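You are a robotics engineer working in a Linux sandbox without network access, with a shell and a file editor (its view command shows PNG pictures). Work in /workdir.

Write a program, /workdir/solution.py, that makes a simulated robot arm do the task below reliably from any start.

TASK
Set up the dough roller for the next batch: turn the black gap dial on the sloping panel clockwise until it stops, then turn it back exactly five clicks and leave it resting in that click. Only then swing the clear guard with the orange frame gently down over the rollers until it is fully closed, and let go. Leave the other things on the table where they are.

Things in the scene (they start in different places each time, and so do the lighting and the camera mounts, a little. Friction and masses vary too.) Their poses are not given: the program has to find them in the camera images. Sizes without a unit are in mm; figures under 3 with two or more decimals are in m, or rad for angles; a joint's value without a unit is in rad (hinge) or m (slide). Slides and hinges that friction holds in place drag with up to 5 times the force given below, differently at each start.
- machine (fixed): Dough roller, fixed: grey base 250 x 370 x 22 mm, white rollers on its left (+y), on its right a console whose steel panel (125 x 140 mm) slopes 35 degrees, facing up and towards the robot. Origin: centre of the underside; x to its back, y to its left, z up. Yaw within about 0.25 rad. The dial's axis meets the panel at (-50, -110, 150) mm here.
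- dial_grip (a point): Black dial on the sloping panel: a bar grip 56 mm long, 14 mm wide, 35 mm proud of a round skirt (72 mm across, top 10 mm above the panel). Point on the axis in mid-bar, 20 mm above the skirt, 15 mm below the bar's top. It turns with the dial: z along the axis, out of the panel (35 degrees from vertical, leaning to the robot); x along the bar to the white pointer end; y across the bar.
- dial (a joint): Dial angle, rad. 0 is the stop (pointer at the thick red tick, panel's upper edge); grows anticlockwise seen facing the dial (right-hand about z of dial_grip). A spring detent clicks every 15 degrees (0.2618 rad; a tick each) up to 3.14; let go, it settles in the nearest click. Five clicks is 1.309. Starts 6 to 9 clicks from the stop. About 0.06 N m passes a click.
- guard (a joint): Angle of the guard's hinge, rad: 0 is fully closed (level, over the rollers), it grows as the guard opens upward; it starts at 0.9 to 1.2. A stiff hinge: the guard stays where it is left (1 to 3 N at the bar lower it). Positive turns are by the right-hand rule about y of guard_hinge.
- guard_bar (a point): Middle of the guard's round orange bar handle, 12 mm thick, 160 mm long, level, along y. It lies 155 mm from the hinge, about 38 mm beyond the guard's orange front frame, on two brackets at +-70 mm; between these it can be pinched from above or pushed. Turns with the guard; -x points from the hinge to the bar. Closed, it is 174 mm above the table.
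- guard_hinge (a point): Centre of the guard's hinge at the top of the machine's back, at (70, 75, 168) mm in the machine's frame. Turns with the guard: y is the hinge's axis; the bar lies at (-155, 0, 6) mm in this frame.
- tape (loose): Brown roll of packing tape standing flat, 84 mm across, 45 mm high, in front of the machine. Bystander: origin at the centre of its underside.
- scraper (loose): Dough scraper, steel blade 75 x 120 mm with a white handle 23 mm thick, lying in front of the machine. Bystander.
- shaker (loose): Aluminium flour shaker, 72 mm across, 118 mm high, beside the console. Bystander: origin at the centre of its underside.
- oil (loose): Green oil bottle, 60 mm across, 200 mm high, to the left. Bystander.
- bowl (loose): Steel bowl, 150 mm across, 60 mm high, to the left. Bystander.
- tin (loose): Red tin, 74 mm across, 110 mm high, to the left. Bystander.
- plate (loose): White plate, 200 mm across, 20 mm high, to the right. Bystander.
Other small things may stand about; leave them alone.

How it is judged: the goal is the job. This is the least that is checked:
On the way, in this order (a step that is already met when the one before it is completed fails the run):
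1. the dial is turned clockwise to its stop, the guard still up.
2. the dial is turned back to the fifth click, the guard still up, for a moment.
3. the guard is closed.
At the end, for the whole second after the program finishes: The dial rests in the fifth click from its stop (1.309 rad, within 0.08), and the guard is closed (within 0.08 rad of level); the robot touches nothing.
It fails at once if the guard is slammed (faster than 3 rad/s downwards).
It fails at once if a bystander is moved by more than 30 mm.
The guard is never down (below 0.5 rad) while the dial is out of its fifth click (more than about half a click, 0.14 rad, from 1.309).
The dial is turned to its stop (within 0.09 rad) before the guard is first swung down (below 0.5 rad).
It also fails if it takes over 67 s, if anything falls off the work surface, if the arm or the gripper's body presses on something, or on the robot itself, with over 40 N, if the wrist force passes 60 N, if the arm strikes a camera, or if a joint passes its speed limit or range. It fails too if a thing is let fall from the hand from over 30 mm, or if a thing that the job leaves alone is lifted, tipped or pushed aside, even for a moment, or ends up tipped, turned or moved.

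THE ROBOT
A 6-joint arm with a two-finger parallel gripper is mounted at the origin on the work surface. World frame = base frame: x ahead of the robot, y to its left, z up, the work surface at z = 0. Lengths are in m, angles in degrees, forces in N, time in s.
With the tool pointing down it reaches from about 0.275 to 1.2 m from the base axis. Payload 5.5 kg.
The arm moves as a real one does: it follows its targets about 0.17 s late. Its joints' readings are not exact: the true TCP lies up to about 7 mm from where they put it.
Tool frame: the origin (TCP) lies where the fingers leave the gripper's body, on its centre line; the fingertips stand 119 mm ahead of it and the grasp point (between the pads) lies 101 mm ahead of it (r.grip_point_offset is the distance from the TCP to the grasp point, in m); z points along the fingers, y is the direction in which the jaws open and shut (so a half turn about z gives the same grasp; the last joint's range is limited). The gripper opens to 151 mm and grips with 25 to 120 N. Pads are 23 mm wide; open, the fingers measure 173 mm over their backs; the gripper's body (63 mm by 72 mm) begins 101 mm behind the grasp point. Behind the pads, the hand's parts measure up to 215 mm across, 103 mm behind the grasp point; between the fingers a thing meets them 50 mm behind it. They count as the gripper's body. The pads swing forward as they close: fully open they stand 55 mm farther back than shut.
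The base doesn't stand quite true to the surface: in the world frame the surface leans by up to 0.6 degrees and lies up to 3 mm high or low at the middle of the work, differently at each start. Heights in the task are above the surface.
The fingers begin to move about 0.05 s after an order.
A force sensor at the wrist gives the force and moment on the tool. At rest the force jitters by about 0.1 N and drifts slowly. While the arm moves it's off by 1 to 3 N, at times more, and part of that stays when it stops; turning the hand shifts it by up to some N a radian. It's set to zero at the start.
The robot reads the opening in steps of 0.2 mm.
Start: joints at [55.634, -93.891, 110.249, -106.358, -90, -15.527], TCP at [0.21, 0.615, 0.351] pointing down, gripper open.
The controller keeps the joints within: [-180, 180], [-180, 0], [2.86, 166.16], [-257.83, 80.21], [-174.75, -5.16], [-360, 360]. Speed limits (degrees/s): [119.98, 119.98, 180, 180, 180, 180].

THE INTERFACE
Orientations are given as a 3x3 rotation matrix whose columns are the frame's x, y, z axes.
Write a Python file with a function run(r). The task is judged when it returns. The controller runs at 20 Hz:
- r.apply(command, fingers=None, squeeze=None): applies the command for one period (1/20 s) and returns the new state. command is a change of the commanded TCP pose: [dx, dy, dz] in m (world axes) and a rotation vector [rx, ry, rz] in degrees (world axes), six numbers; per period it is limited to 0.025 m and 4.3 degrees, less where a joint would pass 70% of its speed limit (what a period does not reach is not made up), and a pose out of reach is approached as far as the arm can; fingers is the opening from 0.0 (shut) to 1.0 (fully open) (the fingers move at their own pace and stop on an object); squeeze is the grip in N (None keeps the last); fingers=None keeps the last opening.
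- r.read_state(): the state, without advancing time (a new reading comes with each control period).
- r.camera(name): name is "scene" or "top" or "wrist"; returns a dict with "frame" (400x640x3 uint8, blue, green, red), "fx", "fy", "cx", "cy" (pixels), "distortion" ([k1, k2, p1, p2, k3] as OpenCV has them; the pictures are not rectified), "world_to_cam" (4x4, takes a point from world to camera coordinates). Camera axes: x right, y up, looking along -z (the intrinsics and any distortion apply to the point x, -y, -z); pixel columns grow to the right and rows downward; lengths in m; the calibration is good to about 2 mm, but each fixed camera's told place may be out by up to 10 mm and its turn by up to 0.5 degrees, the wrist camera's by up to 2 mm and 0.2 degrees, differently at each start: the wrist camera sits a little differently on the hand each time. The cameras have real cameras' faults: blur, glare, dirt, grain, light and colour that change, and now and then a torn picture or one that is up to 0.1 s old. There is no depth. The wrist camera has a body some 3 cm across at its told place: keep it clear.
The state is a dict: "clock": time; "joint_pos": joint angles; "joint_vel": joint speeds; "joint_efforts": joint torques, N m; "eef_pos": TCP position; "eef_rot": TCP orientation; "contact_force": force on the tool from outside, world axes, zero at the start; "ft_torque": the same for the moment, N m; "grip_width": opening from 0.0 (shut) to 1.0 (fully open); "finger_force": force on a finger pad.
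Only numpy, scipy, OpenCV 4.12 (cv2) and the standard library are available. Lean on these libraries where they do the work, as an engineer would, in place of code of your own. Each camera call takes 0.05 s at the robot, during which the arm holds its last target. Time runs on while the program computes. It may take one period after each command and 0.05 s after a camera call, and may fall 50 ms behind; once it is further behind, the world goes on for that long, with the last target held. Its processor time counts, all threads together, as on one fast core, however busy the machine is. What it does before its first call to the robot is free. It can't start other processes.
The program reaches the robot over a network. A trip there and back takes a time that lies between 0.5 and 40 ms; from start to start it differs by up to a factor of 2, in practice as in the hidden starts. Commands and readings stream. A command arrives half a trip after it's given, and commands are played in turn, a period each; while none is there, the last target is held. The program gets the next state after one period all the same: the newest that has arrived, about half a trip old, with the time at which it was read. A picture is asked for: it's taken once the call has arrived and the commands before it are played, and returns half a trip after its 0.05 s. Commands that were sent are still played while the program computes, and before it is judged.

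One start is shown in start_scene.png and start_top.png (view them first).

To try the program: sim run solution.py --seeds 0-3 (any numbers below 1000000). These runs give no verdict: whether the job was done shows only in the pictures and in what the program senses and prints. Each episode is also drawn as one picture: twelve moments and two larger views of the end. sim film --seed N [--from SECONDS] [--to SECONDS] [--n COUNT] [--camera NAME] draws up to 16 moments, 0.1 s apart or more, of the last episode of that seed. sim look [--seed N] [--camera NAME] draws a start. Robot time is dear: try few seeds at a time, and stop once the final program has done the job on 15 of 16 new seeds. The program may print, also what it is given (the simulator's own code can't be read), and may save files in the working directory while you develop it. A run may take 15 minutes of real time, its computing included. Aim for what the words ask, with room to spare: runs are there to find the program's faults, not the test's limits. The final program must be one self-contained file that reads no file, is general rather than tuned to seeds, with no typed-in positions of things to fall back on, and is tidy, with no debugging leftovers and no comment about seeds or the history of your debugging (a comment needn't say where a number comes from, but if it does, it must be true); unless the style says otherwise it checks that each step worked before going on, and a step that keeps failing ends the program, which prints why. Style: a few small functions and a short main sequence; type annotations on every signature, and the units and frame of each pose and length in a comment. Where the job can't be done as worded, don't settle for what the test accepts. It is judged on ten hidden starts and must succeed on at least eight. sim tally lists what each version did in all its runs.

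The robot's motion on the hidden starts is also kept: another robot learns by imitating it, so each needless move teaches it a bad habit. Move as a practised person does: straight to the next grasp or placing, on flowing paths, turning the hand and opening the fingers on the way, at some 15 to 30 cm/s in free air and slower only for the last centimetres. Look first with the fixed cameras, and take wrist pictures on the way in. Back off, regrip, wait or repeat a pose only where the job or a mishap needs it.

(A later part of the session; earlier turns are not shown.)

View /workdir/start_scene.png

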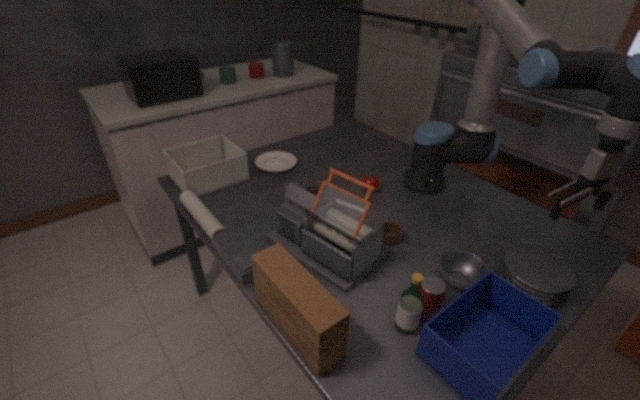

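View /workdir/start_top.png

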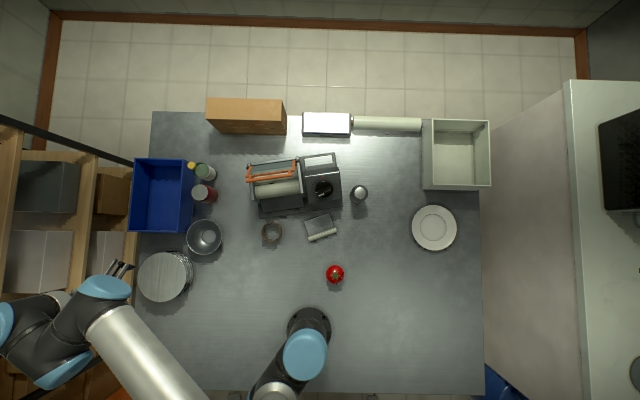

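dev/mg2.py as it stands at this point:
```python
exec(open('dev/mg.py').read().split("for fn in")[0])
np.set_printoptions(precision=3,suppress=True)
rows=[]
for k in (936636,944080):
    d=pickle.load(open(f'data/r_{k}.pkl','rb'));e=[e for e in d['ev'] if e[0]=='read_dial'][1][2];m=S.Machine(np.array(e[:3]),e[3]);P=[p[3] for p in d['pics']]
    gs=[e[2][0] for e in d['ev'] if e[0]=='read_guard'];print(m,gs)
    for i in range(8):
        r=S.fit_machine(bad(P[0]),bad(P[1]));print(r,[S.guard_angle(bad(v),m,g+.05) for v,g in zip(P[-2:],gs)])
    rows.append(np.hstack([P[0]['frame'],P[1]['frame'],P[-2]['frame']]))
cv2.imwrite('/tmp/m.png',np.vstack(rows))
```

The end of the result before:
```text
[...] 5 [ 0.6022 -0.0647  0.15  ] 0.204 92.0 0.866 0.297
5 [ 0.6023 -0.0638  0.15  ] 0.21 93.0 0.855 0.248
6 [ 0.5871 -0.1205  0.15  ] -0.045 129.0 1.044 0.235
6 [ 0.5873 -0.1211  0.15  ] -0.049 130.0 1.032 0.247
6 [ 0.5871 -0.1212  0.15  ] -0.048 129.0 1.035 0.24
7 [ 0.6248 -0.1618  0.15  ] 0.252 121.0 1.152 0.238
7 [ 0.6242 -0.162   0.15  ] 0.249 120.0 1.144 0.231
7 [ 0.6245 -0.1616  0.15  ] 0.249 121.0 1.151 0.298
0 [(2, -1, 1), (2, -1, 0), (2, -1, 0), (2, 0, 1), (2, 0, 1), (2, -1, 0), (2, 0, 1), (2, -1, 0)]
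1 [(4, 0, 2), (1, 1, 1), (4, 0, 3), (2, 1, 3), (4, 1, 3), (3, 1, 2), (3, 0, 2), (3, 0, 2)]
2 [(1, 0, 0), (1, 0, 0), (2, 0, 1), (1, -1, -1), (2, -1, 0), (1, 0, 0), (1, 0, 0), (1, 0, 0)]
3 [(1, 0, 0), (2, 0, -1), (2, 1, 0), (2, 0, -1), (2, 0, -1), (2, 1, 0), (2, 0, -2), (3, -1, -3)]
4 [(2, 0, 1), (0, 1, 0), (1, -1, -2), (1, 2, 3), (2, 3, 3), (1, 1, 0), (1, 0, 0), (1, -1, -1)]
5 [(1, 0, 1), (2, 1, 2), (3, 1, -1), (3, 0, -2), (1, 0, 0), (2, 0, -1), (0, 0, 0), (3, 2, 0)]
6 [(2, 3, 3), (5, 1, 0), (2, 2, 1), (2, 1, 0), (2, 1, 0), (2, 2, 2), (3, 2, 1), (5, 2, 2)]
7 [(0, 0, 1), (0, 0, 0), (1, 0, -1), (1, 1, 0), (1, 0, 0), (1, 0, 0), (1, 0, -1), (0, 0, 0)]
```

```bash
cd /workdir; cat solution.py; awk 'length>100' solution.py
```

```text
"""Set the dough roller's gap dial five clicks from its stop, then close the guard.

Lengths are in m, angles in rad, forces in N and times in s, unless a comment says otherwise.
Frames: world (the robot's base); panel (origin where the dial's axis meets the panel, x up the
slope to the red tick, y to the machine's left, z out of the panel); guard (origin at the hinge,
y along it, -x to the bar); tool (z along the fingers, y across the jaws).
"""
from dataclasses import dataclass, replace
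from operator import itemgetter
from typing import Any, Iterator, Optional, Sequence

import cv2
import numpy as np
from scipy.interpolate import CubicHermiteSpline, CubicSpline
from scipy.ndimage import map_coordinates
from scipy.optimize import least_squares, minimize
from scipy.spatial.transform import Rotation

Array = np.ndarray
View = dict[str, Any]  # a picture with its calibration, from r.camera
Pose = tuple[Array, Rotation]  # grasp point (m) and tool orientation, world frame

PERIOD = 0.05  # s
TRIES = 3
REACH = 1.2  # m from the base's axis
STILL = np.zeros(3)  # m/s

# The machine's shape, m.
SLOPE = np.radians(35)
DIAL_HEIGHT = 0.150  # panel origin above the table
DIAL_TO_HINGE = np.array([0.120, 0.185, 0.018])  # machine's axes
SKIRT_RADIUS, SKIRT_TOP, GRIP_TOP = 0.036, 0.010, 0.045  # panel frame
TICK_RADIUS, TICK_TOP = 0.047, 0.001  # middle of a tick, panel frame
GRIP_WIDTH, BAR_WIDTH = 0.014, 0.012
BAR = np.array([-0.155, 0.0, 0.006])  # middle of the handle, guard frame
ORANGE_LINES = np.vstack([  # centre lines of the handle and the orange frame, guard frame
    np.linspace((-0.155, -0.077, 0.006), (-0.155, 0.077, 0.006), 14),
    np.linspace((-0.117, -0.084, 0.004), (-0.117, 0.084, 0.004), 14),
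    np.linspace((-0.105, -0.084, 0.004), (-0.020, -0.084, 0.004), 8),
    np.linspace((-0.105, 0.084, 0.004), (-0.020, 0.084, 0.004), 8)])
CLICK = np.radians(15)
TICKS = CLICK * np.arange(13)  # dial angles
SETTING = 5 * CLICK

# Least contrasts that count as seen.
POINTER_CONTRAST, BAR_CONTRAST = 0.25, 0.08

# The hand's work.
FULL_OPENING, APPROACH_OPENING, RELEASE_OPENING = 0.151, 0.040, 0.026  # m between the pads
CLEARANCE = 0.0055  # m at each pad when the hand arrives at a grasp
DIAL_GRASP = 0.037  # m, grasp point above the panel: the fingertips stay 9 mm off the skirt
BAR_GRASP = 0.003  # m, grasp point short of the handle's middle, along the fingers
BUMP_FORCE, HOLD_FORCE = 15.0, 40.0  # N, most allowed in free air and with something in hand
STOP_TORQUE = 0.35  # N m about the dial's axis
SEAT_FORCE = 5.0  # N above the hinge's drag
SQUEEZE = 40.0  # N, with which the fingers keep their opening
COMPLIANCE, FORCE_NOISE, LAG = 3.5e-5, 2.0, 0.2  # of the arm: m/N, N and s


class Failure(Exception):
    """A step did not work and the program cannot go on."""


def about(axis: str, angle: float) -> Array:
    """Rotation matrix for a turn (rad) about a coordinate axis."""
    return cv2.Rodrigues(np.eye(3)["xyz".index(axis)] * angle)[0]


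@dataclass(frozen=True)
class Machine:
    """Where the machine stands."""

    dial: Array  # panel origin, m, world frame
    yaw: float  # rad about world z

    @property
    def axes(self) -> Array:
        """The panel's axes as columns, world frame."""
        return about("z", self.yaw) @ about("y", -SLOPE)

    @property
    def normal(self) -> Array:
        """The dial's axis, out of the panel, world frame."""
        return self.axes[:, 2]

    def from_panel(self, points: Array) -> Array:
        """Points (m) from the panel frame to the world frame."""
        return points @ self.axes.T + self.dial

    def from_guard(self, points: Array, angle: float) -> Array:
        """Points (m) from the frame of the guard, open by angle (rad), to the world frame."""
        return (points @ about("y", angle).T + DIAL_TO_HINGE) @ about("z", self.yaw).T + self.dial

    def hand(self, angle: float) -> Rotation:
        """Tool orientation (world frame) facing the panel, with x along a dial angle (rad)."""
        return Rotation.from_matrix(self.axes @ about("z", angle) @ about("x", np.pi))

    def dial_pose(self, angle: float, gap: float = 0.0) -> Pose:
        """Hand pose for the dial at angle (rad), gap (m) short of the grasp."""
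        return self.dial + (DIAL_GRASP + gap) * self.normal, self.hand(angle)

    def bar_pose(self, angle: float, gap: float = 0.0) -> Pose:
        """Hand pose for the handle of the guard at angle (rad), gap (m) short of the grasp."""
        return self.from_guard(BAR, angle) + (BAR_GRASP + gap) * self.normal, self.hand(np.pi / 2)


# ---------------------------------------------------------------- seeing

def project(view: View, points: Array) -> Array:
    """Pixels (column, row) of points (m, world frame) in an array of any shape."""
    cam = points @ view["world_to_cam"][:3, :3].T + view["world_to_cam"][:3, 3]
    xy = cam[..., :2] / cam[..., 2:] * (-1, 1)
    r2 = (xy ** 2).sum(-1, keepdims=True)
    k1, k2, _, _, k3 = view["distortion"]
    xy *= 1 + r2 * (k1 + r2 * (k2 + r2 * k3))
    return xy * (view["fx"], view["fy"]) + (view["cx"], view["cy"])


def back_project(view: View, pixels: Array, height: float) -> Array:
    """Points (m, world frame) at a height (m) that are seen at the pixels (column, row)."""
    matrix = np.array([[view["fx"], 0, view["cx"]], [0, view["fy"], view["cy"]], [0, 0, 1]])
    xy = cv2.undistortPoints(pixels[:, None].astype(float), matrix, np.asarray(view["distortion"]))
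    to_world = np.linalg.inv(view["world_to_cam"])
    rays = np.c_[xy[:, 0] * (1, -1), -np.ones(len(xy))] @ to_world[:3, :3].T
    return to_world[:3, 3] + rays * (height - to_world[2, 3]) / rays[:, 2:]


def sample(image: Array, pixels: Array) -> Array:
    """Values of a one-channel image at pixels (column, row); zero outside it."""
    return map_coordinates(image, [pixels[..., 1], pixels[..., 0]], order=1)


def brightness(view: View) -> Array:
    """Log brightness, in which contrasts hardly depend on the light."""
    return np.log(cv2.cvtColor(view["frame"], cv2.COLOR_BGR2GRAY).astype(np.float32) + 8)


def orangeness(view: View) -> Array:
    """High where the picture is orange, low where it is grey, yellow or pure red."""
    image = cv2.GaussianBlur(view["frame"].astype(np.float32), (0, 0), 0.8)
    some = image[::8, ::8].reshape(-1, 3) + 8
    cast = np.median(some / some.mean(1, keepdims=True), axis=0)  # most of the room is grey
    blue, green, red = (channel / gain for channel, gain in zip(cv2.split(image), cast))
    return np.maximum(np.minimum(red - green, 3 * (green - blue) + 0.3 * (red - green) + 5), 0)


def polar(angle: Array, along: Array, across: Array, height: float) -> Array:
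    """Panel-frame points (m) along and across the ray at a dial angle (rad); broadcasts."""
    x = along * np.cos(angle) - across * np.sin(angle)
    y = along * np.sin(angle) + across * np.cos(angle)
    return np.stack([x, y, np.full_like(x, height)], -1)


def likeness(views: Sequence[View], maps: Sequence[Array], p: Array, moves: Array) -> Array:
    """How well the top and scene views show an orange frame and a dark dial where p puts them.

    maps: thin orange in each view, and the top view's brightness. p: dial x, y (m, world), yaw and
    guard angle (rad), and a shift (px) of the scene view that absorbs the cameras' disagreement.
    There is one score for each of the moves (m, world axes) of the whole machine.
    """
    machine = Machine(np.r_[p[:2], DIAL_HEIGHT], p[2])
    lines = machine.from_guard(ORANGE_LINES, p[3]) + moves[:, None]
    orange = (sample(maps[0], project(views[0], lines)).mean(1)
              * sample(maps[1], project(views[1], lines) + p[4:]).mean(1))
    rim = polar(2 * TICKS[1:, None], SKIRT_RADIUS + np.array([-0.008, 0.008]), 0.0, SKIRT_TOP)
    rim = sample(maps[2], project(views[0], machine.from_panel(rim) + moves[:, None, None]))
    dark = np.minimum(rim[..., 1] - rim[..., 0], 0.6).mean(1)
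    return np.log(orange + 1e-6) + 2 * dark - 5e-4 * p[4:] @ p[4:]


def fit_machine(top: View, scene: View) -> Optional[tuple[Machine, float]]:
    """The machine and the guard's angle (rad) that best explain both fixed views."""
    views = (top, scene)
    ridges = [cv2.morphologyEx(orangeness(view), cv2.MORPH_TOPHAT, np.ones((9, 9), np.uint8))
              for view in views]
    coarse, fine = ([*(np.sqrt(cv2.GaussianBlur(ridge, (0, 0), blur)) for ridge in ridges),
                     cv2.GaussianBlur(brightness(top), (0, 0), 2)] for blur in (3.5, 1.0))
    strongest = np.argsort(-ridges[0].ravel())[:2400:4]
    pixels = np.c_[np.unravel_index(strongest, ridges[0].shape)[::-1]]

    def guess(yaw: float, angle: float) -> tuple[float, Array]:
        """Try the handle's middle at each orange pixel; the best score, with its p."""
        bar = Machine(np.r_[0, 0, DIAL_HEIGHT], yaw).from_guard(BAR, angle)
        moves = back_project(top, pixels, bar[2]) - bar
        scores = likeness(views, coarse, np.r_[0, 0, yaw, angle, 0, 0], moves)
        scores[np.linalg.norm(moves, axis=1) > REACH] = -np.inf
        return scores.max(), np.r_[moves[scores.argmax(), :2], yaw, angle, 0, 0]

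    def refine(p: Array, maps: Sequence[Array]) -> tuple[float, Array]:
        simplex = p + np.vstack([np.zeros(6), np.diag([0.008, 0.008, 0.05, 0.06, 3, 3])])
        fit = minimize(lambda q: -likeness(views, maps, q, np.zeros((1, 3)))[0], p,
                       method="Nelder-Mead",
                       options={"initial_simplex": simplex, "xatol": 0.5, "fatol": 2e-3})
        return -fit.fun, fit.x

    guesses = sorted((guess(yaw, angle) for yaw in np.linspace(-0.24, 0.24, 5)
                      for angle in (0.95, 1.15)), key=itemgetter(0))
    p = max((refine(p, coarse) for _, p in guesses[-3:]), key=itemgetter(0))[1]
    p = refine(p, fine)[1]
    if abs(p[2]) > 0.4 or not 0.7 < p[3] < 1.4:
        return None
    return Machine(np.r_[p[:2], DIAL_HEIGHT], p[2]), p[3]


def centre_on_dial(view: View, guess: Machine) -> Optional[Machine]:
    """Slide the guess, by up to 40 mm in the panel's plane, onto the dark skirt and its ticks."""
    x, y = np.mgrid[-95:96, -95:96] * 0.001  # m, panel frame; one cell is 1 mm
    grey = brightness(view)
    panel, skirt = (sample(grey, project(view, guess.from_panel(np.dstack([x, y, 0 * x + z]))))
                    for z in (TICK_TOP, SKIRT_TOP))
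    radius, angle = np.hypot(x, y)[40:-40, 40:-40], np.arctan2(y, x)[40:-40, 40:-40]
    off_tick = radius * np.abs(angle[..., None] - TICKS).min(-1)
    ticks = np.exp(-(off_tick / 0.002) ** 2) * (np.abs(radius - TICK_RADIUS) < 0.004)
    marks = cv2.morphologyEx(panel, cv2.MORPH_BLACKHAT, np.ones((5, 5), np.uint8))
    plain = cv2.morphologyEx(skirt, cv2.MORPH_OPEN, np.ones((11, 11), np.uint8))
    match = sum(cv2.matchTemplate(image, pattern.astype(np.float32), cv2.TM_CCOEFF_NORMED)
                for image, pattern in ((marks, ticks), (plain, radius > SKIRT_RADIUS)))
    _, score, _, (column, row) = cv2.minMaxLoc(match)
    if score < 0.45:
        return None
    return replace(guess, dial=guess.from_panel(np.array([row - 40, column - 40, 0]) * 0.001))


def fit_ticks(view: View, guess: Machine) -> Optional[Machine]:
    """The machine's place and yaw from the ticks round the dial, seen by the wrist camera."""
    grey = brightness(view)
    centres = polar(TICKS, TICK_RADIUS, 0.0, TICK_TOP)
    patches = polar(TICKS[:, None, None], TICK_RADIUS + np.linspace(-0.008, 0.008, 25)[:, None],
                    np.linspace(-0.004, 0.004, 13), TICK_TOP)

    def misses(p: Array, seen: Array) -> Array:  # p: panel origin (m, world), yaw; result in px
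        return (project(view, Machine(p[:3], p[3]).from_panel(centres)) - seen).ravel()

    p = np.r_[guess.dial, guess.yaw]
    for _ in range(3):
        pixels = project(view, Machine(p[:3], p[3]).from_panel(patches))
        values = sample(grey, pixels)
        dark = np.maximum(np.minimum(values[..., :1], values[..., -1:]) - values, 0)
        dark = np.maximum(dark - 0.3 * dark.max((1, 2), keepdims=True), 0)[..., None]
        seen = (dark * pixels).sum((1, 2)) / (dark.sum((1, 2)) + 1e-9)
        fit = least_squares(misses, p, args=(seen,), loss="cauchy", f_scale=0.4,
                            x_scale=[1, 1, 1, 20], ftol=1e-3, max_nfev=15)
        p = fit.x
    agreeing = np.linalg.norm(fit.fun.reshape(-1, 2), axis=1) < 0.7
    if agreeing.sum() < 8 or abs(p[3] - guess.yaw) > 0.1 or abs(p[2] - DIAL_HEIGHT) > 0.025:
        return None
    return Machine(p[:3], p[3])


def pointer_angle(view: View, machine: Machine) -> tuple[float, float]:
    """The dial's angle (rad) and the contrast of the white marks on its grip and skirt."""
    angles = np.radians(np.arange(-10.0, 190.0))
    across = np.array([-0.005, -0.001, 0.001, 0.005])  # m: beside, on, on and beside the white
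    marks = ((0.006, 0.024, GRIP_TOP), (0.030, 0.034, SKIRT_TOP))  # m: from, to, height
    points = np.hstack([polar(angles[:, None, None], np.linspace(a, b, 8)[:, None], across, height)
                        for a, b, height in marks])
    values = sample(brightness(view), project(view, machine.from_panel(points)))
    contrast = (values @ [-0.5, 0.5, 0.5, -0.5]).mean(1)
    return angles[contrast.argmax()], contrast.max()


def guard_angle(view: View, machine: Machine, near: float) -> Optional[float]:
    """The guard's angle (rad), within 0.2 of near, from the handle in a wrist picture."""
    angles = near + np.linspace(-0.2, 0.2, 81)
    bars = np.array([machine.from_guard(ORANGE_LINES[:14], angle) for angle in angles])
    eye = np.linalg.inv(view["world_to_cam"])[:3, 3]
    across = np.cross(bars - eye, machine.axes[:, 1])
    across /= np.linalg.norm(across, axis=-1, keepdims=True)
    offsets = np.array([-0.008, -0.004, 0.004, 0.008])[:, None]  # m: either side of each edge
    pixels = project(view, bars[:, :, None] + across[:, :, None] * offsets)
    values = sample(orangeness(view) / np.exp(brightness(view)), pixels)
    contrast = (values @ [-0.5, 0.5, 0.5, -0.5]).mean(1)
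    return angles[contrast.argmax()] if contrast.max() > BAR_CONTRAST else None


# ---------------------------------------------------------------- moving

class Arm:
    """The robot, steered by the pose of its grasp point."""

    def __init__(self, robot: Any) -> None:
        self.robot = robot
        self.reach = np.array([0, 0, robot.grip_point_offset])  # m, TCP to grasp point, tool frame
        self.state = robot.read_state()
        self.point, self.turn = self.measured()  # commanded pose, world frame
        self.velocity = np.zeros(6)  # commanded, m/s and rad/s, world axes
        self.opening = FULL_OPENING  # commanded, m
        self.under_way = np.zeros(3)  # m, world axes: yielding ordered but not yet done
        self.tare()

    def measured(self) -> Pose:
        """The pose that the joints report."""
        turn = Rotation.from_matrix(self.state["eef_rot"])
        return self.state["eef_pos"] + turn.apply(self.reach), turn

    def tare(self) -> None:
        """Take the present wrist readings as zero."""
        self.zero = np.r_[self.state["contact_force"], self.state["ft_torque"]]

    def force(self) -> Array:
        """Force on the tool since the last tare, N, world axes."""
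        return self.state["contact_force"] - self.zero[:3]

    def torque(self) -> Array:
        """Moment on the tool since the last tare, N m, world axes."""
        return self.state["ft_torque"] - self.zero[3:]

    def width(self) -> float:
        """Measured distance between the pads, m."""
        return self.state["grip_width"] * FULL_OPENING

    def step(self, point: Array, turn: Rotation, limit: float = HOLD_FORCE) -> None:
        """Command a pose (m, world frame) for one period; give up at a force over limit (N)."""
        spin = (turn * self.turn.inv()).as_rotvec()
        shift = point - turn.apply(self.reach) - self.point + self.turn.apply(self.reach)
        self.state = self.robot.apply(np.r_[shift, np.degrees(spin)],
                                      self.opening / FULL_OPENING, SQUEEZE)
        self.velocity = np.r_[point - self.point, spin] / PERIOD
        self.point, self.turn = point, turn
        if np.linalg.norm(self.force()) > limit:
            raise Failure(f"the hand met a force of {np.linalg.norm(self.force()):.0f} N")

    def glide(self, poses: Sequence[Pose], times: Sequence[float], onward: Array = STILL,
              opening: Optional[float] = None, limit: float = BUMP_FORCE) -> None:
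        """Flow through poses at times (s from now), ending at velocity onward (m/s, world).

        The fingers go evenly to opening (m) on the way.
        """
        start = self.turn
        knots = [np.r_[point, (turn * start.inv()).as_rotvec()]
                 for point, turn in [(self.point, start), *poses]]
        path = CubicSpline([0, *times], knots,
                           bc_type=((1, self.velocity), (1, np.r_[onward, 0, 0, 0])))
        count = round(times[-1] / PERIOD) + 1
        openings = np.linspace(self.opening, opening or self.opening, count)
        for pose, self.opening in zip(path(np.linspace(0, times[-1], count)[1:]), openings[1:]):
            self.step(pose[:3], Rotation.from_rotvec(pose[3:]) * start, limit)

    def give(self) -> Array:
        """A step (m, world axes) that yields to the force, less what is already under way."""
        force = self.force()
        wanted = COMPLIANCE * force * max(0.0, 1 - FORCE_NOISE / (np.linalg.norm(force) + 1e-9))
        step = 0.5 * (wanted - self.under_way)
        self.under_way = (self.under_way + step) * np.exp(-PERIOD / LAG)
        return step

    def pinch(self, thickness: float) -> bool:
        """Close lightly on a bar of that thickness (m), centring on it; true if the pads feel it.

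        The arm is stiff, so the pads are only just closed on the bar and can slip along it.
        """
        self.tare()
        self.under_way = np.zeros(3)
        jaws = self.turn.apply([0, 1, 0])
        shut = thickness - 0.0004
        centred, pause = False, 0
        while self.opening > shut:
            shift, push = np.zeros(3), self.force() @ jaws
            if not centred and abs(push) > 4.0:  # one pad is there first: share out the gap
                shift = np.sign(push) * jaws * max(self.width() - thickness, 0) / 2
                centred, pause = True, 3
            if pause:
                pause -= 1
            else:
                self.opening = max(self.opening - 0.0009, shut)
                shift = self.give()
            self.step(self.point + shift, self.turn)
        for _ in range(8):
            self.step(self.point + self.give(), self.turn)
            if self.state["finger_force"] > 1.5 and self.width() < thickness + 0.0005:
                return True
            self.opening -= 0.0001
        return False

    def let_go(self, opening: float) -> None:
        """Open towards opening (m), and wait until the pads are clear."""
        self.opening = opening
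        for _ in range(20):
            self.step(self.point, self.turn)
            if self.width() > 0.018:
                self.velocity = np.zeros(6)
                return
        raise Failure("the fingers did not open")

    def relax(self) -> None:
        """Stop where the hand is, neither pressing on anything nor holding it."""
        self.opening = max(self.opening, RELEASE_OPENING)
        self.step(*self.measured(), limit=np.inf)


def sweep(start: float, end: float, peak: float, onward: float = 0.0) -> Array:
    """Angles (rad), one a period, easing from rest to the rate onward; peak rate in rad/s."""
    count = max(round(1.5 * abs(end - start) / peak / PERIOD), 8)
    path = CubicHermiteSpline([0, count * PERIOD], [start, end], [0, onward])
    return path(PERIOD * np.arange(1, count + 1))


def lowering(start: float, slow_from: float, end: float, peak: float,
             creep: float) -> Iterator[float]:
    """Falling angles (rad), one a period: briskly (peak, rad/s), then slowly (creep, rad/s)."""
    yield from sweep(start, slow_from, peak, -creep)
    yield from np.arange(slow_from, end, -creep * PERIOD)[1:]


# ---------------------------------------------------------------- the job

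def survey(robot: Any) -> tuple[Machine, float, float]:
    """The machine, the dial's angle and the guard's angle (rad), roughly, by the fixed cameras."""
    for _ in range(TRIES):
        top = robot.camera("top")
        found = fit_machine(top, robot.camera("scene"))
        machine = found and centre_on_dial(top, found[0])
        if machine:
            level = back_project(top, project(top, machine.dial[None]), DIAL_HEIGHT)[0]
            machine = replace(machine, dial=level)
            angle = pointer_angle(top, machine)[0]
            return machine, float(np.clip(angle, 6 * CLICK, 9 * CLICK)), found[1]
    raise Failure("the fixed cameras do not show the machine")


def read_dial(arm: Arm, guess: Machine) -> tuple[Machine, float]:
    """The machine and the dial's angle (rad), from a wrist picture."""
    for _ in range(2 * TRIES):
        view = arm.robot.camera("wrist")
        centred = centre_on_dial(view, guess)
        machine = centred and fit_ticks(view, centred)
        if machine:
            angle, contrast = pointer_angle(view, machine)
            if contrast > POINTER_CONTRAST:
                return machine, angle
        arm.velocity = np.zeros(6)
    raise Failure("the wrist camera cannot read the dial")


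def fly_to_dial(arm: Arm, machine: Machine, angle: float) -> tuple[Machine, float]:
    """Swing round the base onto the dial's axis; the machine and dial angle (rad) seen there."""
    arm.opening = APPROACH_OPENING
    point, turn = machine.dial_pose(angle, 0.125)
    midway = (arm.point + point) / 2
    midway[:2] *= 1 + 0.04 / np.hypot(*midway[:2])  # bowed away from the base
    midway[2] = point[2] + 0.04  # and over the bottles and the raised guard
    half_turn = (turn * arm.turn.inv()) ** 0.4 * arm.turn
    time = 0.5 + np.linalg.norm(point - arm.point) / 0.23
    arm.glide([(midway, half_turn), (point, turn), machine.dial_pose(angle, 0.095)],
              [0.45 * time, time, time + 0.3], -0.10 * machine.normal)
    return read_dial(arm, machine)


def reach_dial(arm: Arm, machine: Machine, angle: float) -> Machine:
    """Come down the axis to the dial at angle (rad), looking once more; the machine as seen."""
    arm.glide([machine.dial_pose(angle, 0.050)], [0.55], -0.07 * machine.normal)
    closer = read_dial(arm, machine)[0]
    if np.linalg.norm(closer.dial - machine.dial) > 0.004:  # one of the pictures was old
        arm.glide([(arm.point, arm.turn)], [0.2])
        closer = read_dial(arm, closer)[0]
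    arm.glide([closer.dial_pose(angle)], [0.8], opening=GRIP_WIDTH + 2 * CLEARANCE)
    return closer


def turn_to_stop_and_back(arm: Arm, machine: Machine, angle: float) -> bool:
    """Turn the held dial from angle (rad) to its stop, then to the setting; true if it was felt."""
    felt = False
    for angle in lowering(angle, 0.03, -0.2, 1.15, 0.15):
        arm.step(arm.point + arm.give(), machine.hand(angle))
        if angle < CLICK / 2 and arm.torque() @ machine.normal > STOP_TORQUE:
            felt = True
            break
    for angle in [*sweep(angle, SETTING, 1.15), SETTING, SETTING, SETTING]:
        arm.step(arm.point + arm.give(), machine.hand(angle))
    return felt


def set_dial(arm: Arm, machine: Machine, angle: float) -> Machine:
    """Set the dial, now at angle (rad), and check it by eye on the way out; the machine as seen."""
    for _ in range(TRIES):
        machine = reach_dial(arm, machine, angle)
        held = arm.pinch(GRIP_WIDTH)
        stopped = held and turn_to_stop_and_back(arm, machine, angle)
        arm.let_go(APPROACH_OPENING)
        arm.glide([(machine.dial_pose(0.0, 0.090)[0], arm.turn)], [0.75], 0.14 * machine.normal)
        angle = read_dial(arm, machine)[1]
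        if stopped and abs(angle - SETTING) < 0.08:
            return machine
    raise Failure("the dial's grip is not between the pads" if not held else
                  "no stop is felt at the red tick" if not stopped else
                  f"the dial rests at {angle / CLICK:.1f} clicks, not at 5")


def read_guard(arm: Arm, machine: Machine, near: float) -> float:
    """The guard's angle (rad), expected near the one given, from a wrist picture."""
    for _ in range(TRIES):
        angle = guard_angle(arm.robot.camera("wrist"), machine, near)
        if angle is not None:
            return angle
        arm.velocity = np.zeros(6)
    raise Failure("the wrist camera cannot find the guard's handle")


def reach_bar(arm: Arm, machine: Machine, angle: float) -> float:
    """Go to the handle of the guard at about angle (rad), looking on the way; the angle as seen."""
    near = machine.bar_pose(angle, 0.050)
    arm.glide([near], [0.3 + np.linalg.norm(near[0] - arm.point) / 0.2], -0.08 * machine.normal)
    angle = read_guard(arm, machine, angle)
    arm.glide([machine.bar_pose(angle)], [0.8], opening=BAR_WIDTH + 2 * CLEARANCE)
    return angle


def swing_down(arm: Arm, machine: Machine, angle: float) -> float:
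    """Lead the held handle round the hinge from angle (rad) until it seats; the angle reached."""
    offset = arm.point - machine.bar_pose(angle)[0]  # m, world axes
    drags = [0.0]  # N, along the arc
    for angle in lowering(angle, 0.02, -0.08, 0.8, 0.07):
        upward = about("z", machine.yaw) @ about("y", angle)[:, 2]
        give = arm.give()
        offset += give - upward * (give @ upward)
        arm.step(machine.bar_pose(angle)[0] + offset, arm.turn)
        if angle > 0.08:
            drags.append(arm.force() @ upward)
        elif arm.force() @ upward > np.median(drags[-8:]) + SEAT_FORCE:
            break
    return max(angle, 0.0)


def close_guard(arm: Arm, machine: Machine, angle: float) -> None:
    """Close the guard from about angle (rad), let go, draw back and check it by eye."""
    for _ in range(TRIES):
        angle = reach_bar(arm, machine, angle)
        if arm.pinch(BAR_WIDTH):
            angle = swing_down(arm, machine, angle)
        arm.let_go(RELEASE_OPENING)
        arm.glide([(arm.point + 0.070 * machine.normal, arm.turn)], [0.8], limit=HOLD_FORCE)
        angle = read_guard(arm, machine, angle)
        if angle < 0.06:
            return
        arm.opening = APPROACH_OPENING
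    raise Failure(f"the guard stays open by {angle:.2f} rad")


def run(r: Any) -> None:
    """Do the job, or stop and say why."""
    arm = Arm(r)
    try:
        machine, dial, guard = survey(r)
        machine, dial = fly_to_dial(arm, machine, dial)
        machine = set_dial(arm, machine, dial)
        close_guard(arm, machine, guard)
        print("Done: the dial is in its fifth click and the guard is closed.")
    except Failure as reason:
        arm.relax()
        print(f"Stopped: {reason}.")
```

```bash
cd /workdir; python3 - <<'E'
s=open('solution.py').read()
def rep(a,b):
    global s
    assert s.count(a)==1,a
    s=s.replace(a,b)
rep('''ORANGE_LINES = np.vstack([  # centre lines of the handle and the orange frame, guard frame
    np.linspace((-0.155, -0.077, 0.006), (-0.155, 0.077, 0.006), 14),
''','''BAR_LINE = BAR + np.linspace((0, -0.077, 0), (0, 0.077, 0), 14)  # along the handle, guard frame
ORANGE_LINES = np.vstack([  # centre lines of the handle and the orange frame, guard frame
    BAR_LINE,
''')
rep("ORANGE_LINES[:14]","BAR_LINE")
rep("GRIP_WIDTH, BAR_WIDTH = 0.014, 0.012\n","GRIP_WIDTH, BAR_WIDTH = 0.014, 0.012  # across the dial's grip and the guard's handle\n")
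rep('''    def refine(p: Array, maps: Sequence[Array]) -> tuple[float, Array]:
''','''    def cost(p: Array, maps: Sequence[Array]) -> float:
        return -likeness(views, maps, p, np.zeros((1, 3)))[0]

    def refine(p: Array, maps: Sequence[Array]) -> tuple[float, Array]:
        """Climb from p to the nearest best score; that score, with its p."""
''')
rep('''minimize(lambda q: -likeness(views, maps, q, np.zeros((1, 3)))[0], p,
                       method="Nelder-Mead",''','''minimize(cost, p, (maps,), "Nelder-Mead",''')
rep("    point, turn = machine.dial_pose(angle, 0.125)\n    midway = (arm.point + point) / 2\n","    point, turn = machine.dial_pose(angle, 0.125)  # m, world frame\n    midway = (arm.point + point) / 2  # m, world frame\n")
rep("/ 0.23\n","/ 0.23  # s, at about 0.23 m/s\n")
rep("    near = machine.bar_pose(angle, 0.050)\n","    near = machine.bar_pose(angle, 0.050)  # m, world frame; reached at about 0.2 m/s\n")
rep("        jaws = self.turn.apply([0, 1, 0])\n        shut = thickness - 0.0004\n","        jaws = self.turn.apply([0, 1, 0])  # world axes\n        shut = thickness - 0.0004  # m between the pads\n")
rep("# one of the pictures was old","# m: one picture may be stale")
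rep("then to the setting; true if it was felt.","then to the setting; true if it stopped.")
open('solution.py','w').write(s)
E
awk 'length>100' solution.py; python3 dev/mg.py | head -2; sim run solution.py --seeds 100-107
```

```text
925668 top 1.15 | 1.42 12 0.83 | 1.30 11 0.74 | 1.24 13 0.65 | bar 0.28 bar 0.26 degraded none [0 0 0] wrong [0 0 0]
934661 top 1.12 | 1.48 13 1.03 | 1.28 11 1.09 | 1.19 13 1.13 | bar 0.29 bar 0.39 degraded none [0 0 0] wrong [0 0 0]
seed 100: ran (20.55 s, 0.16 s of it while the program computed)
  peaks (forces smoothed over 0.04 s; joint_speed as a share of its limit): {'wrist_N': 12.66, 'joint_speed': 0.38}
  printed:
    Done: the dial is in its fifth click and the guard is closed.
seed 101: ran (20.61 s, 0.19 s of it while the program computed)
  peaks (forces smoothed over 0.04 s; joint_speed as a share of its limit): {'wrist_N': 9.85, 'joint_speed': 0.44}
  printed:
    Done: the dial is in its fifth click and the guard is closed.
seed 102: ran (19.62 s, 0.05 s of it while the program computed)
  peaks (forces smoothed over 0.04 s; joint_speed as a share of its limit): {'wrist_N': 11.52, 'joint_speed': 0.45}
  printed:
    Done: the dial is in its fifth click and the guard is closed.
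seed 103: ran (21.68 s, 0.15 s of it while the program computed)
  peaks (forces smoothed over 0.04 s; joint_speed as a share of its limit): {'wrist_N': 11.5, 'joint_speed': 0.45}
  printed:
    Done: the dial is in its fifth click and the guard is closed.
seed 104: ran (19.93 s, 0.14 s of it while the program computed)
  peaks (forces smoothed over 0.04 s; joint_speed as a share of its limit): {'wrist_N': 12.34, 'joint_speed': 0.38}
  printed:
    Done: the dial is in its fifth click and the guard is closed.
seed 105: ran (19.95 s, 0.07 s of it while the program computed)
  peaks (forces smoothed over 0.04 s; joint_speed as a share of its limit): {'wrist_N': 9.07, 'joint_speed': 0.44}
  printed:
    Done: the dial is in its fifth click and the guard is closed.
seed 106: ran (20.85 s, 0.14 s of it while the program computed)
  peaks (forces smoothed over 0.04 s; joint_speed as a share of its limit): {'wrist_N': 14.22, 'joint_speed': 0.43}
  printed:
    Done: the dial is in its fifth click and the guard is closed.
seed 107: ran (20.6 s, 0.07 s of it while the program computed)
  peaks (forces smoothed over 0.04 s; joint_speed as a share of its limit): {'wrist_N': 11.36, 'joint_speed': 0.55}
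  printed:
    Done: the dial is in its fifth click and the guard is closed.
seed 100 drawn, picture: /workdir/pics/film_30_100.png
seed 101 drawn, picture: /workdir/pics/film_30_101.png
seed 102 drawn, picture: /workdir/pics/film_30_102.png
seed 103 drawn, picture: /workdir/pics/film_30_103.png
seed 104 drawn, picture: /workdir/pics/film_30_104.png
seed 105 drawn, picture: /workdir/pics/film_30_105.png
seed 106 drawn, picture: /workdir/pics/film_30_106.png
seed 107 drawn, picture: /workdir/pics/film_30_107.png
8 run
```

```bash
cd /workdir; sim run solution.py --seeds 108-115 | grep -v drawn; python3 - <<'E'
import cv2,glob,numpy as np
A=[]
for s in range(100,116):
    im=cv2.imread(glob.glob(f'pics/film_*_{s}.png')[0])
    a=np.hstack([cv2.resize(im[675+40:675+400,120:480],(260,260)),cv2.resize(im[675+150:675+270,600+245:600+365],(260,260),interpolation=cv2.INTER_CUBIC)])
    cv2.putText(a,str(s),(4,16),0,.6,(0,255,255),2);A.append(a)
cv2.imwrite('/tmp/m.png',np.vstack([np.hstack(A[i:i+4]) for i in range(0,16,4)]))
E
sim tally
```

View /tmp/m.png

```text
seed 108: ran (19.57 s, 0.13 s of it while the program computed)
  peaks (forces smoothed over 0.04 s; joint_speed as a share of its limit): {'wrist_N': 10.96, 'joint_speed': 0.49}
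  printed:
    Done: the dial is in its fifth click and the guard is closed.
seed 109: ran (20.32 s, 0.18 s of it while the program computed)
  peaks (forces smoothed over 0.04 s; joint_speed as a share of its limit): {'wrist_N': 12.63, 'joint_speed': 0.48}
  printed:
    Done: the dial is in its fifth click and the guard is closed.
seed 110: ran (20.23 s, 0.16 s of it while the program computed)
  peaks (forces smoothed over 0.04 s; joint_speed as a share of its limit): {'wrist_N': 12.67, 'joint_speed': 0.52}
  printed:
    Done: the dial is in its fifth click and the guard is closed.
seed 111: ran (21.02 s, 0.16 s of it while the program computed)
  peaks (forces smoothed over 0.04 s; joint_speed as a share of its limit): {'wrist_N': 11.13, 'joint_speed': 0.46}
  printed:
    Done: the dial is in its fifth click and the guard is closed.
seed 112: ran (20.25 s, 0.16 s of it while the program computed)
  peaks (forces smoothed over 0.04 s; joint_speed as a share of its limit): {'wrist_N': 12.3, 'joint_speed': 0.38}
  printed:
    Done: the dial is in its fifth click and the guard is closed.
seed 113: ran (20.87 s, 0.16 s of it while the program computed)
  peaks (forces smoothed over 0.04 s; joint_speed as a share of its limit): {'wrist_N': 12.48, 'joint_speed': 0.52}
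  printed:
    Done: the dial is in its fifth click and the guard is closed.
seed 114: ran (20.37 s, 0.16 s of it while the program computed)
  peaks (forces smoothed over 0.04 s; joint_speed as a share of its limit): {'wrist_N': 12.52, 'joint_speed': 0.47}
  printed:
    Done: the dial is in its fifth click and the guard is closed.
seed 115: ran (20.52 s, 0.15 s of it while the program computed)
  peaks (forces smoothed over 0.04 s; joint_speed as a share of its limit): {'wrist_N': 10.92, 'joint_speed': 0.46}
  printed:
    Done: the dial is in its fifth click and the guard is closed.
8 run
version 1, dev/grab.py: 8 runs, on seeds 0-7; peak wrist force 0 N, highest fall 0 mm, largest shift of a thing to be left alone 0 mm
version 2, dev/ex1.py: 4 runs, on seeds 1-4; peak wrist force 3 N, highest fall 0 mm, largest shift of a thing to be left alone 0 mm
version 3, dev/try.py: 2 runs, on seeds 1-2; peak wrist force 55 N, highest fall 0 mm, largest shift of a thing to be left alone 0 mm
version 4, dev/try.py: 2 runs, on seeds 1-2; peak wrist force 13 N, highest fall 0 mm, largest shift of a thing to be left alone 0 mm
version 5, dev/try.py: 6 runs, on seeds 5-10; peak wrist force 14 N, highest fall 0 mm, largest shift of a thing to be left alone 0 mm
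version 6, solution.py as it stands: 16 runs, on seeds 100-115; peak wrist force 14 N, highest fall 0 mm, largest shift of a thing to be left alone 0 mm
```

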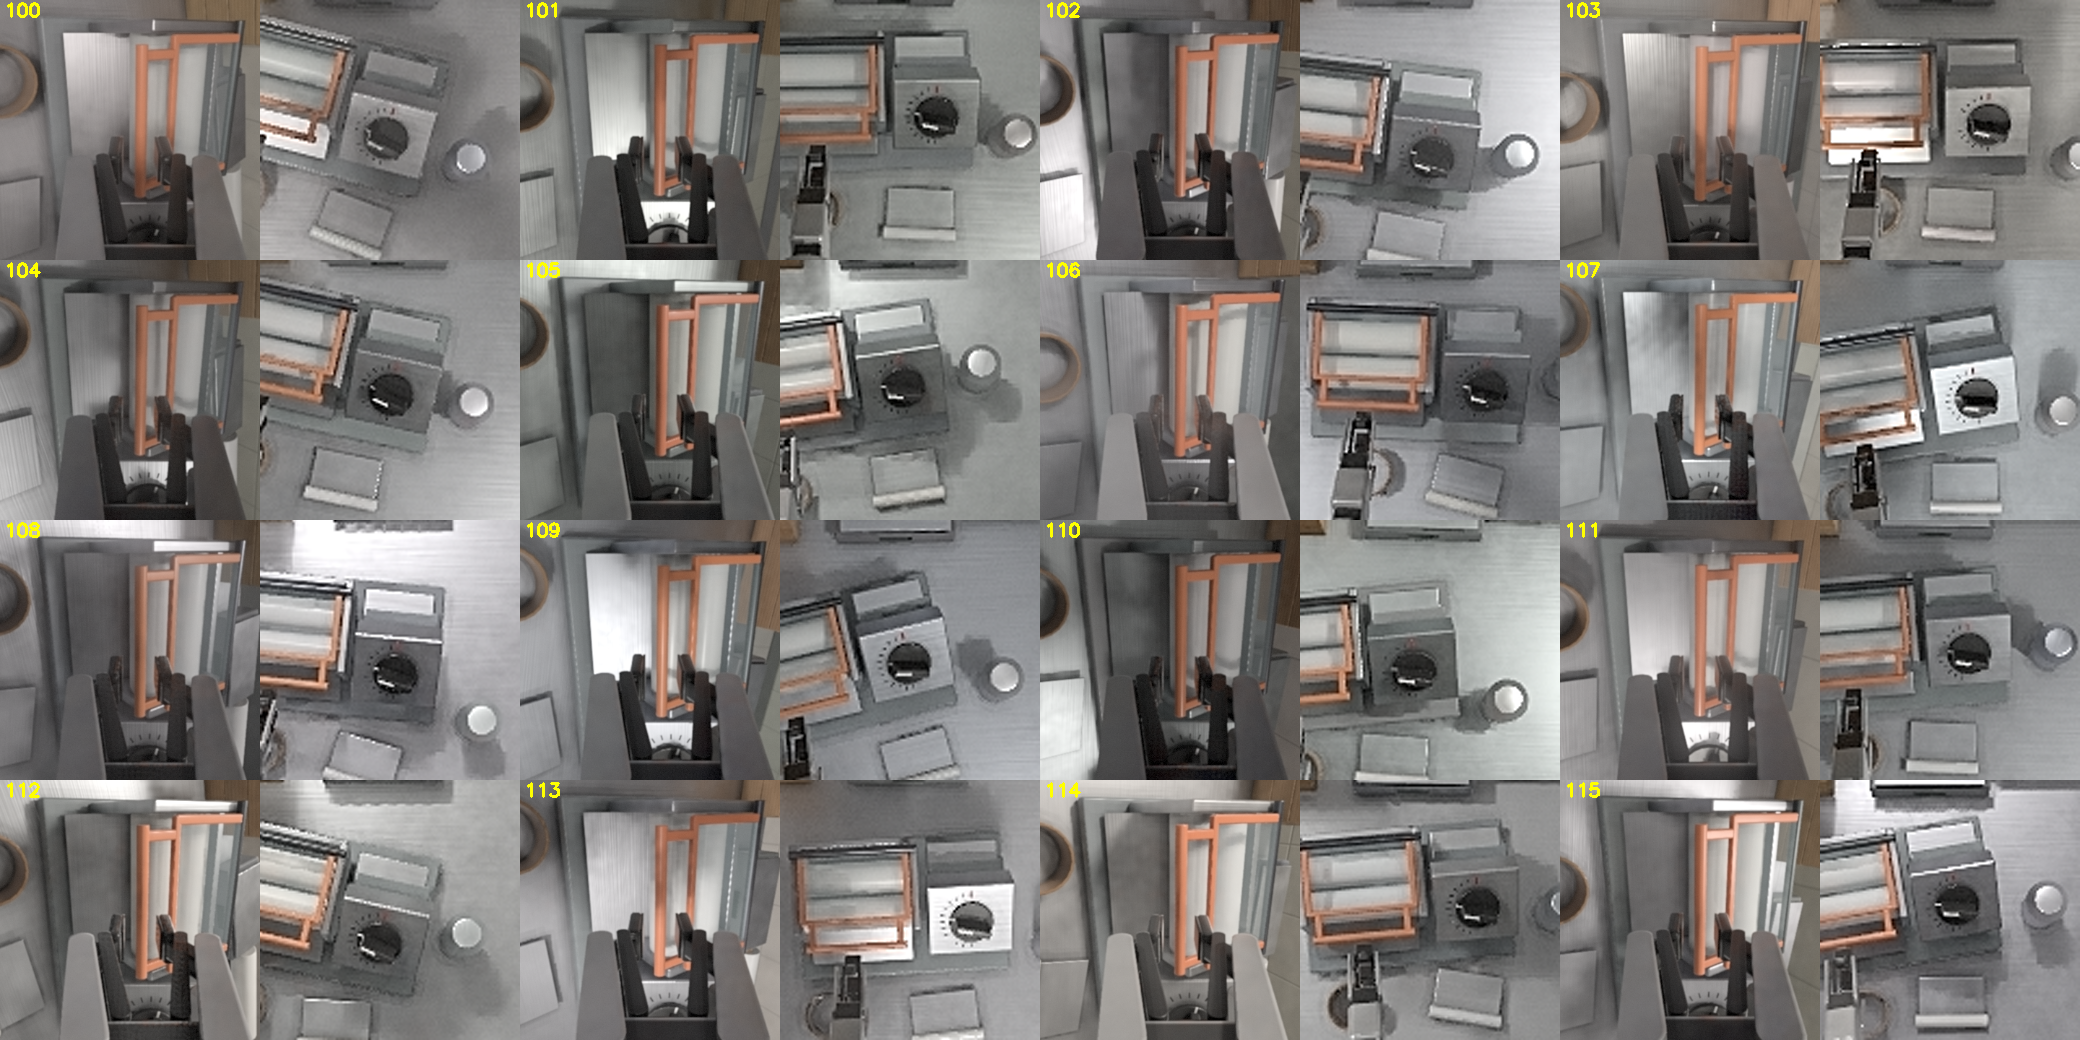

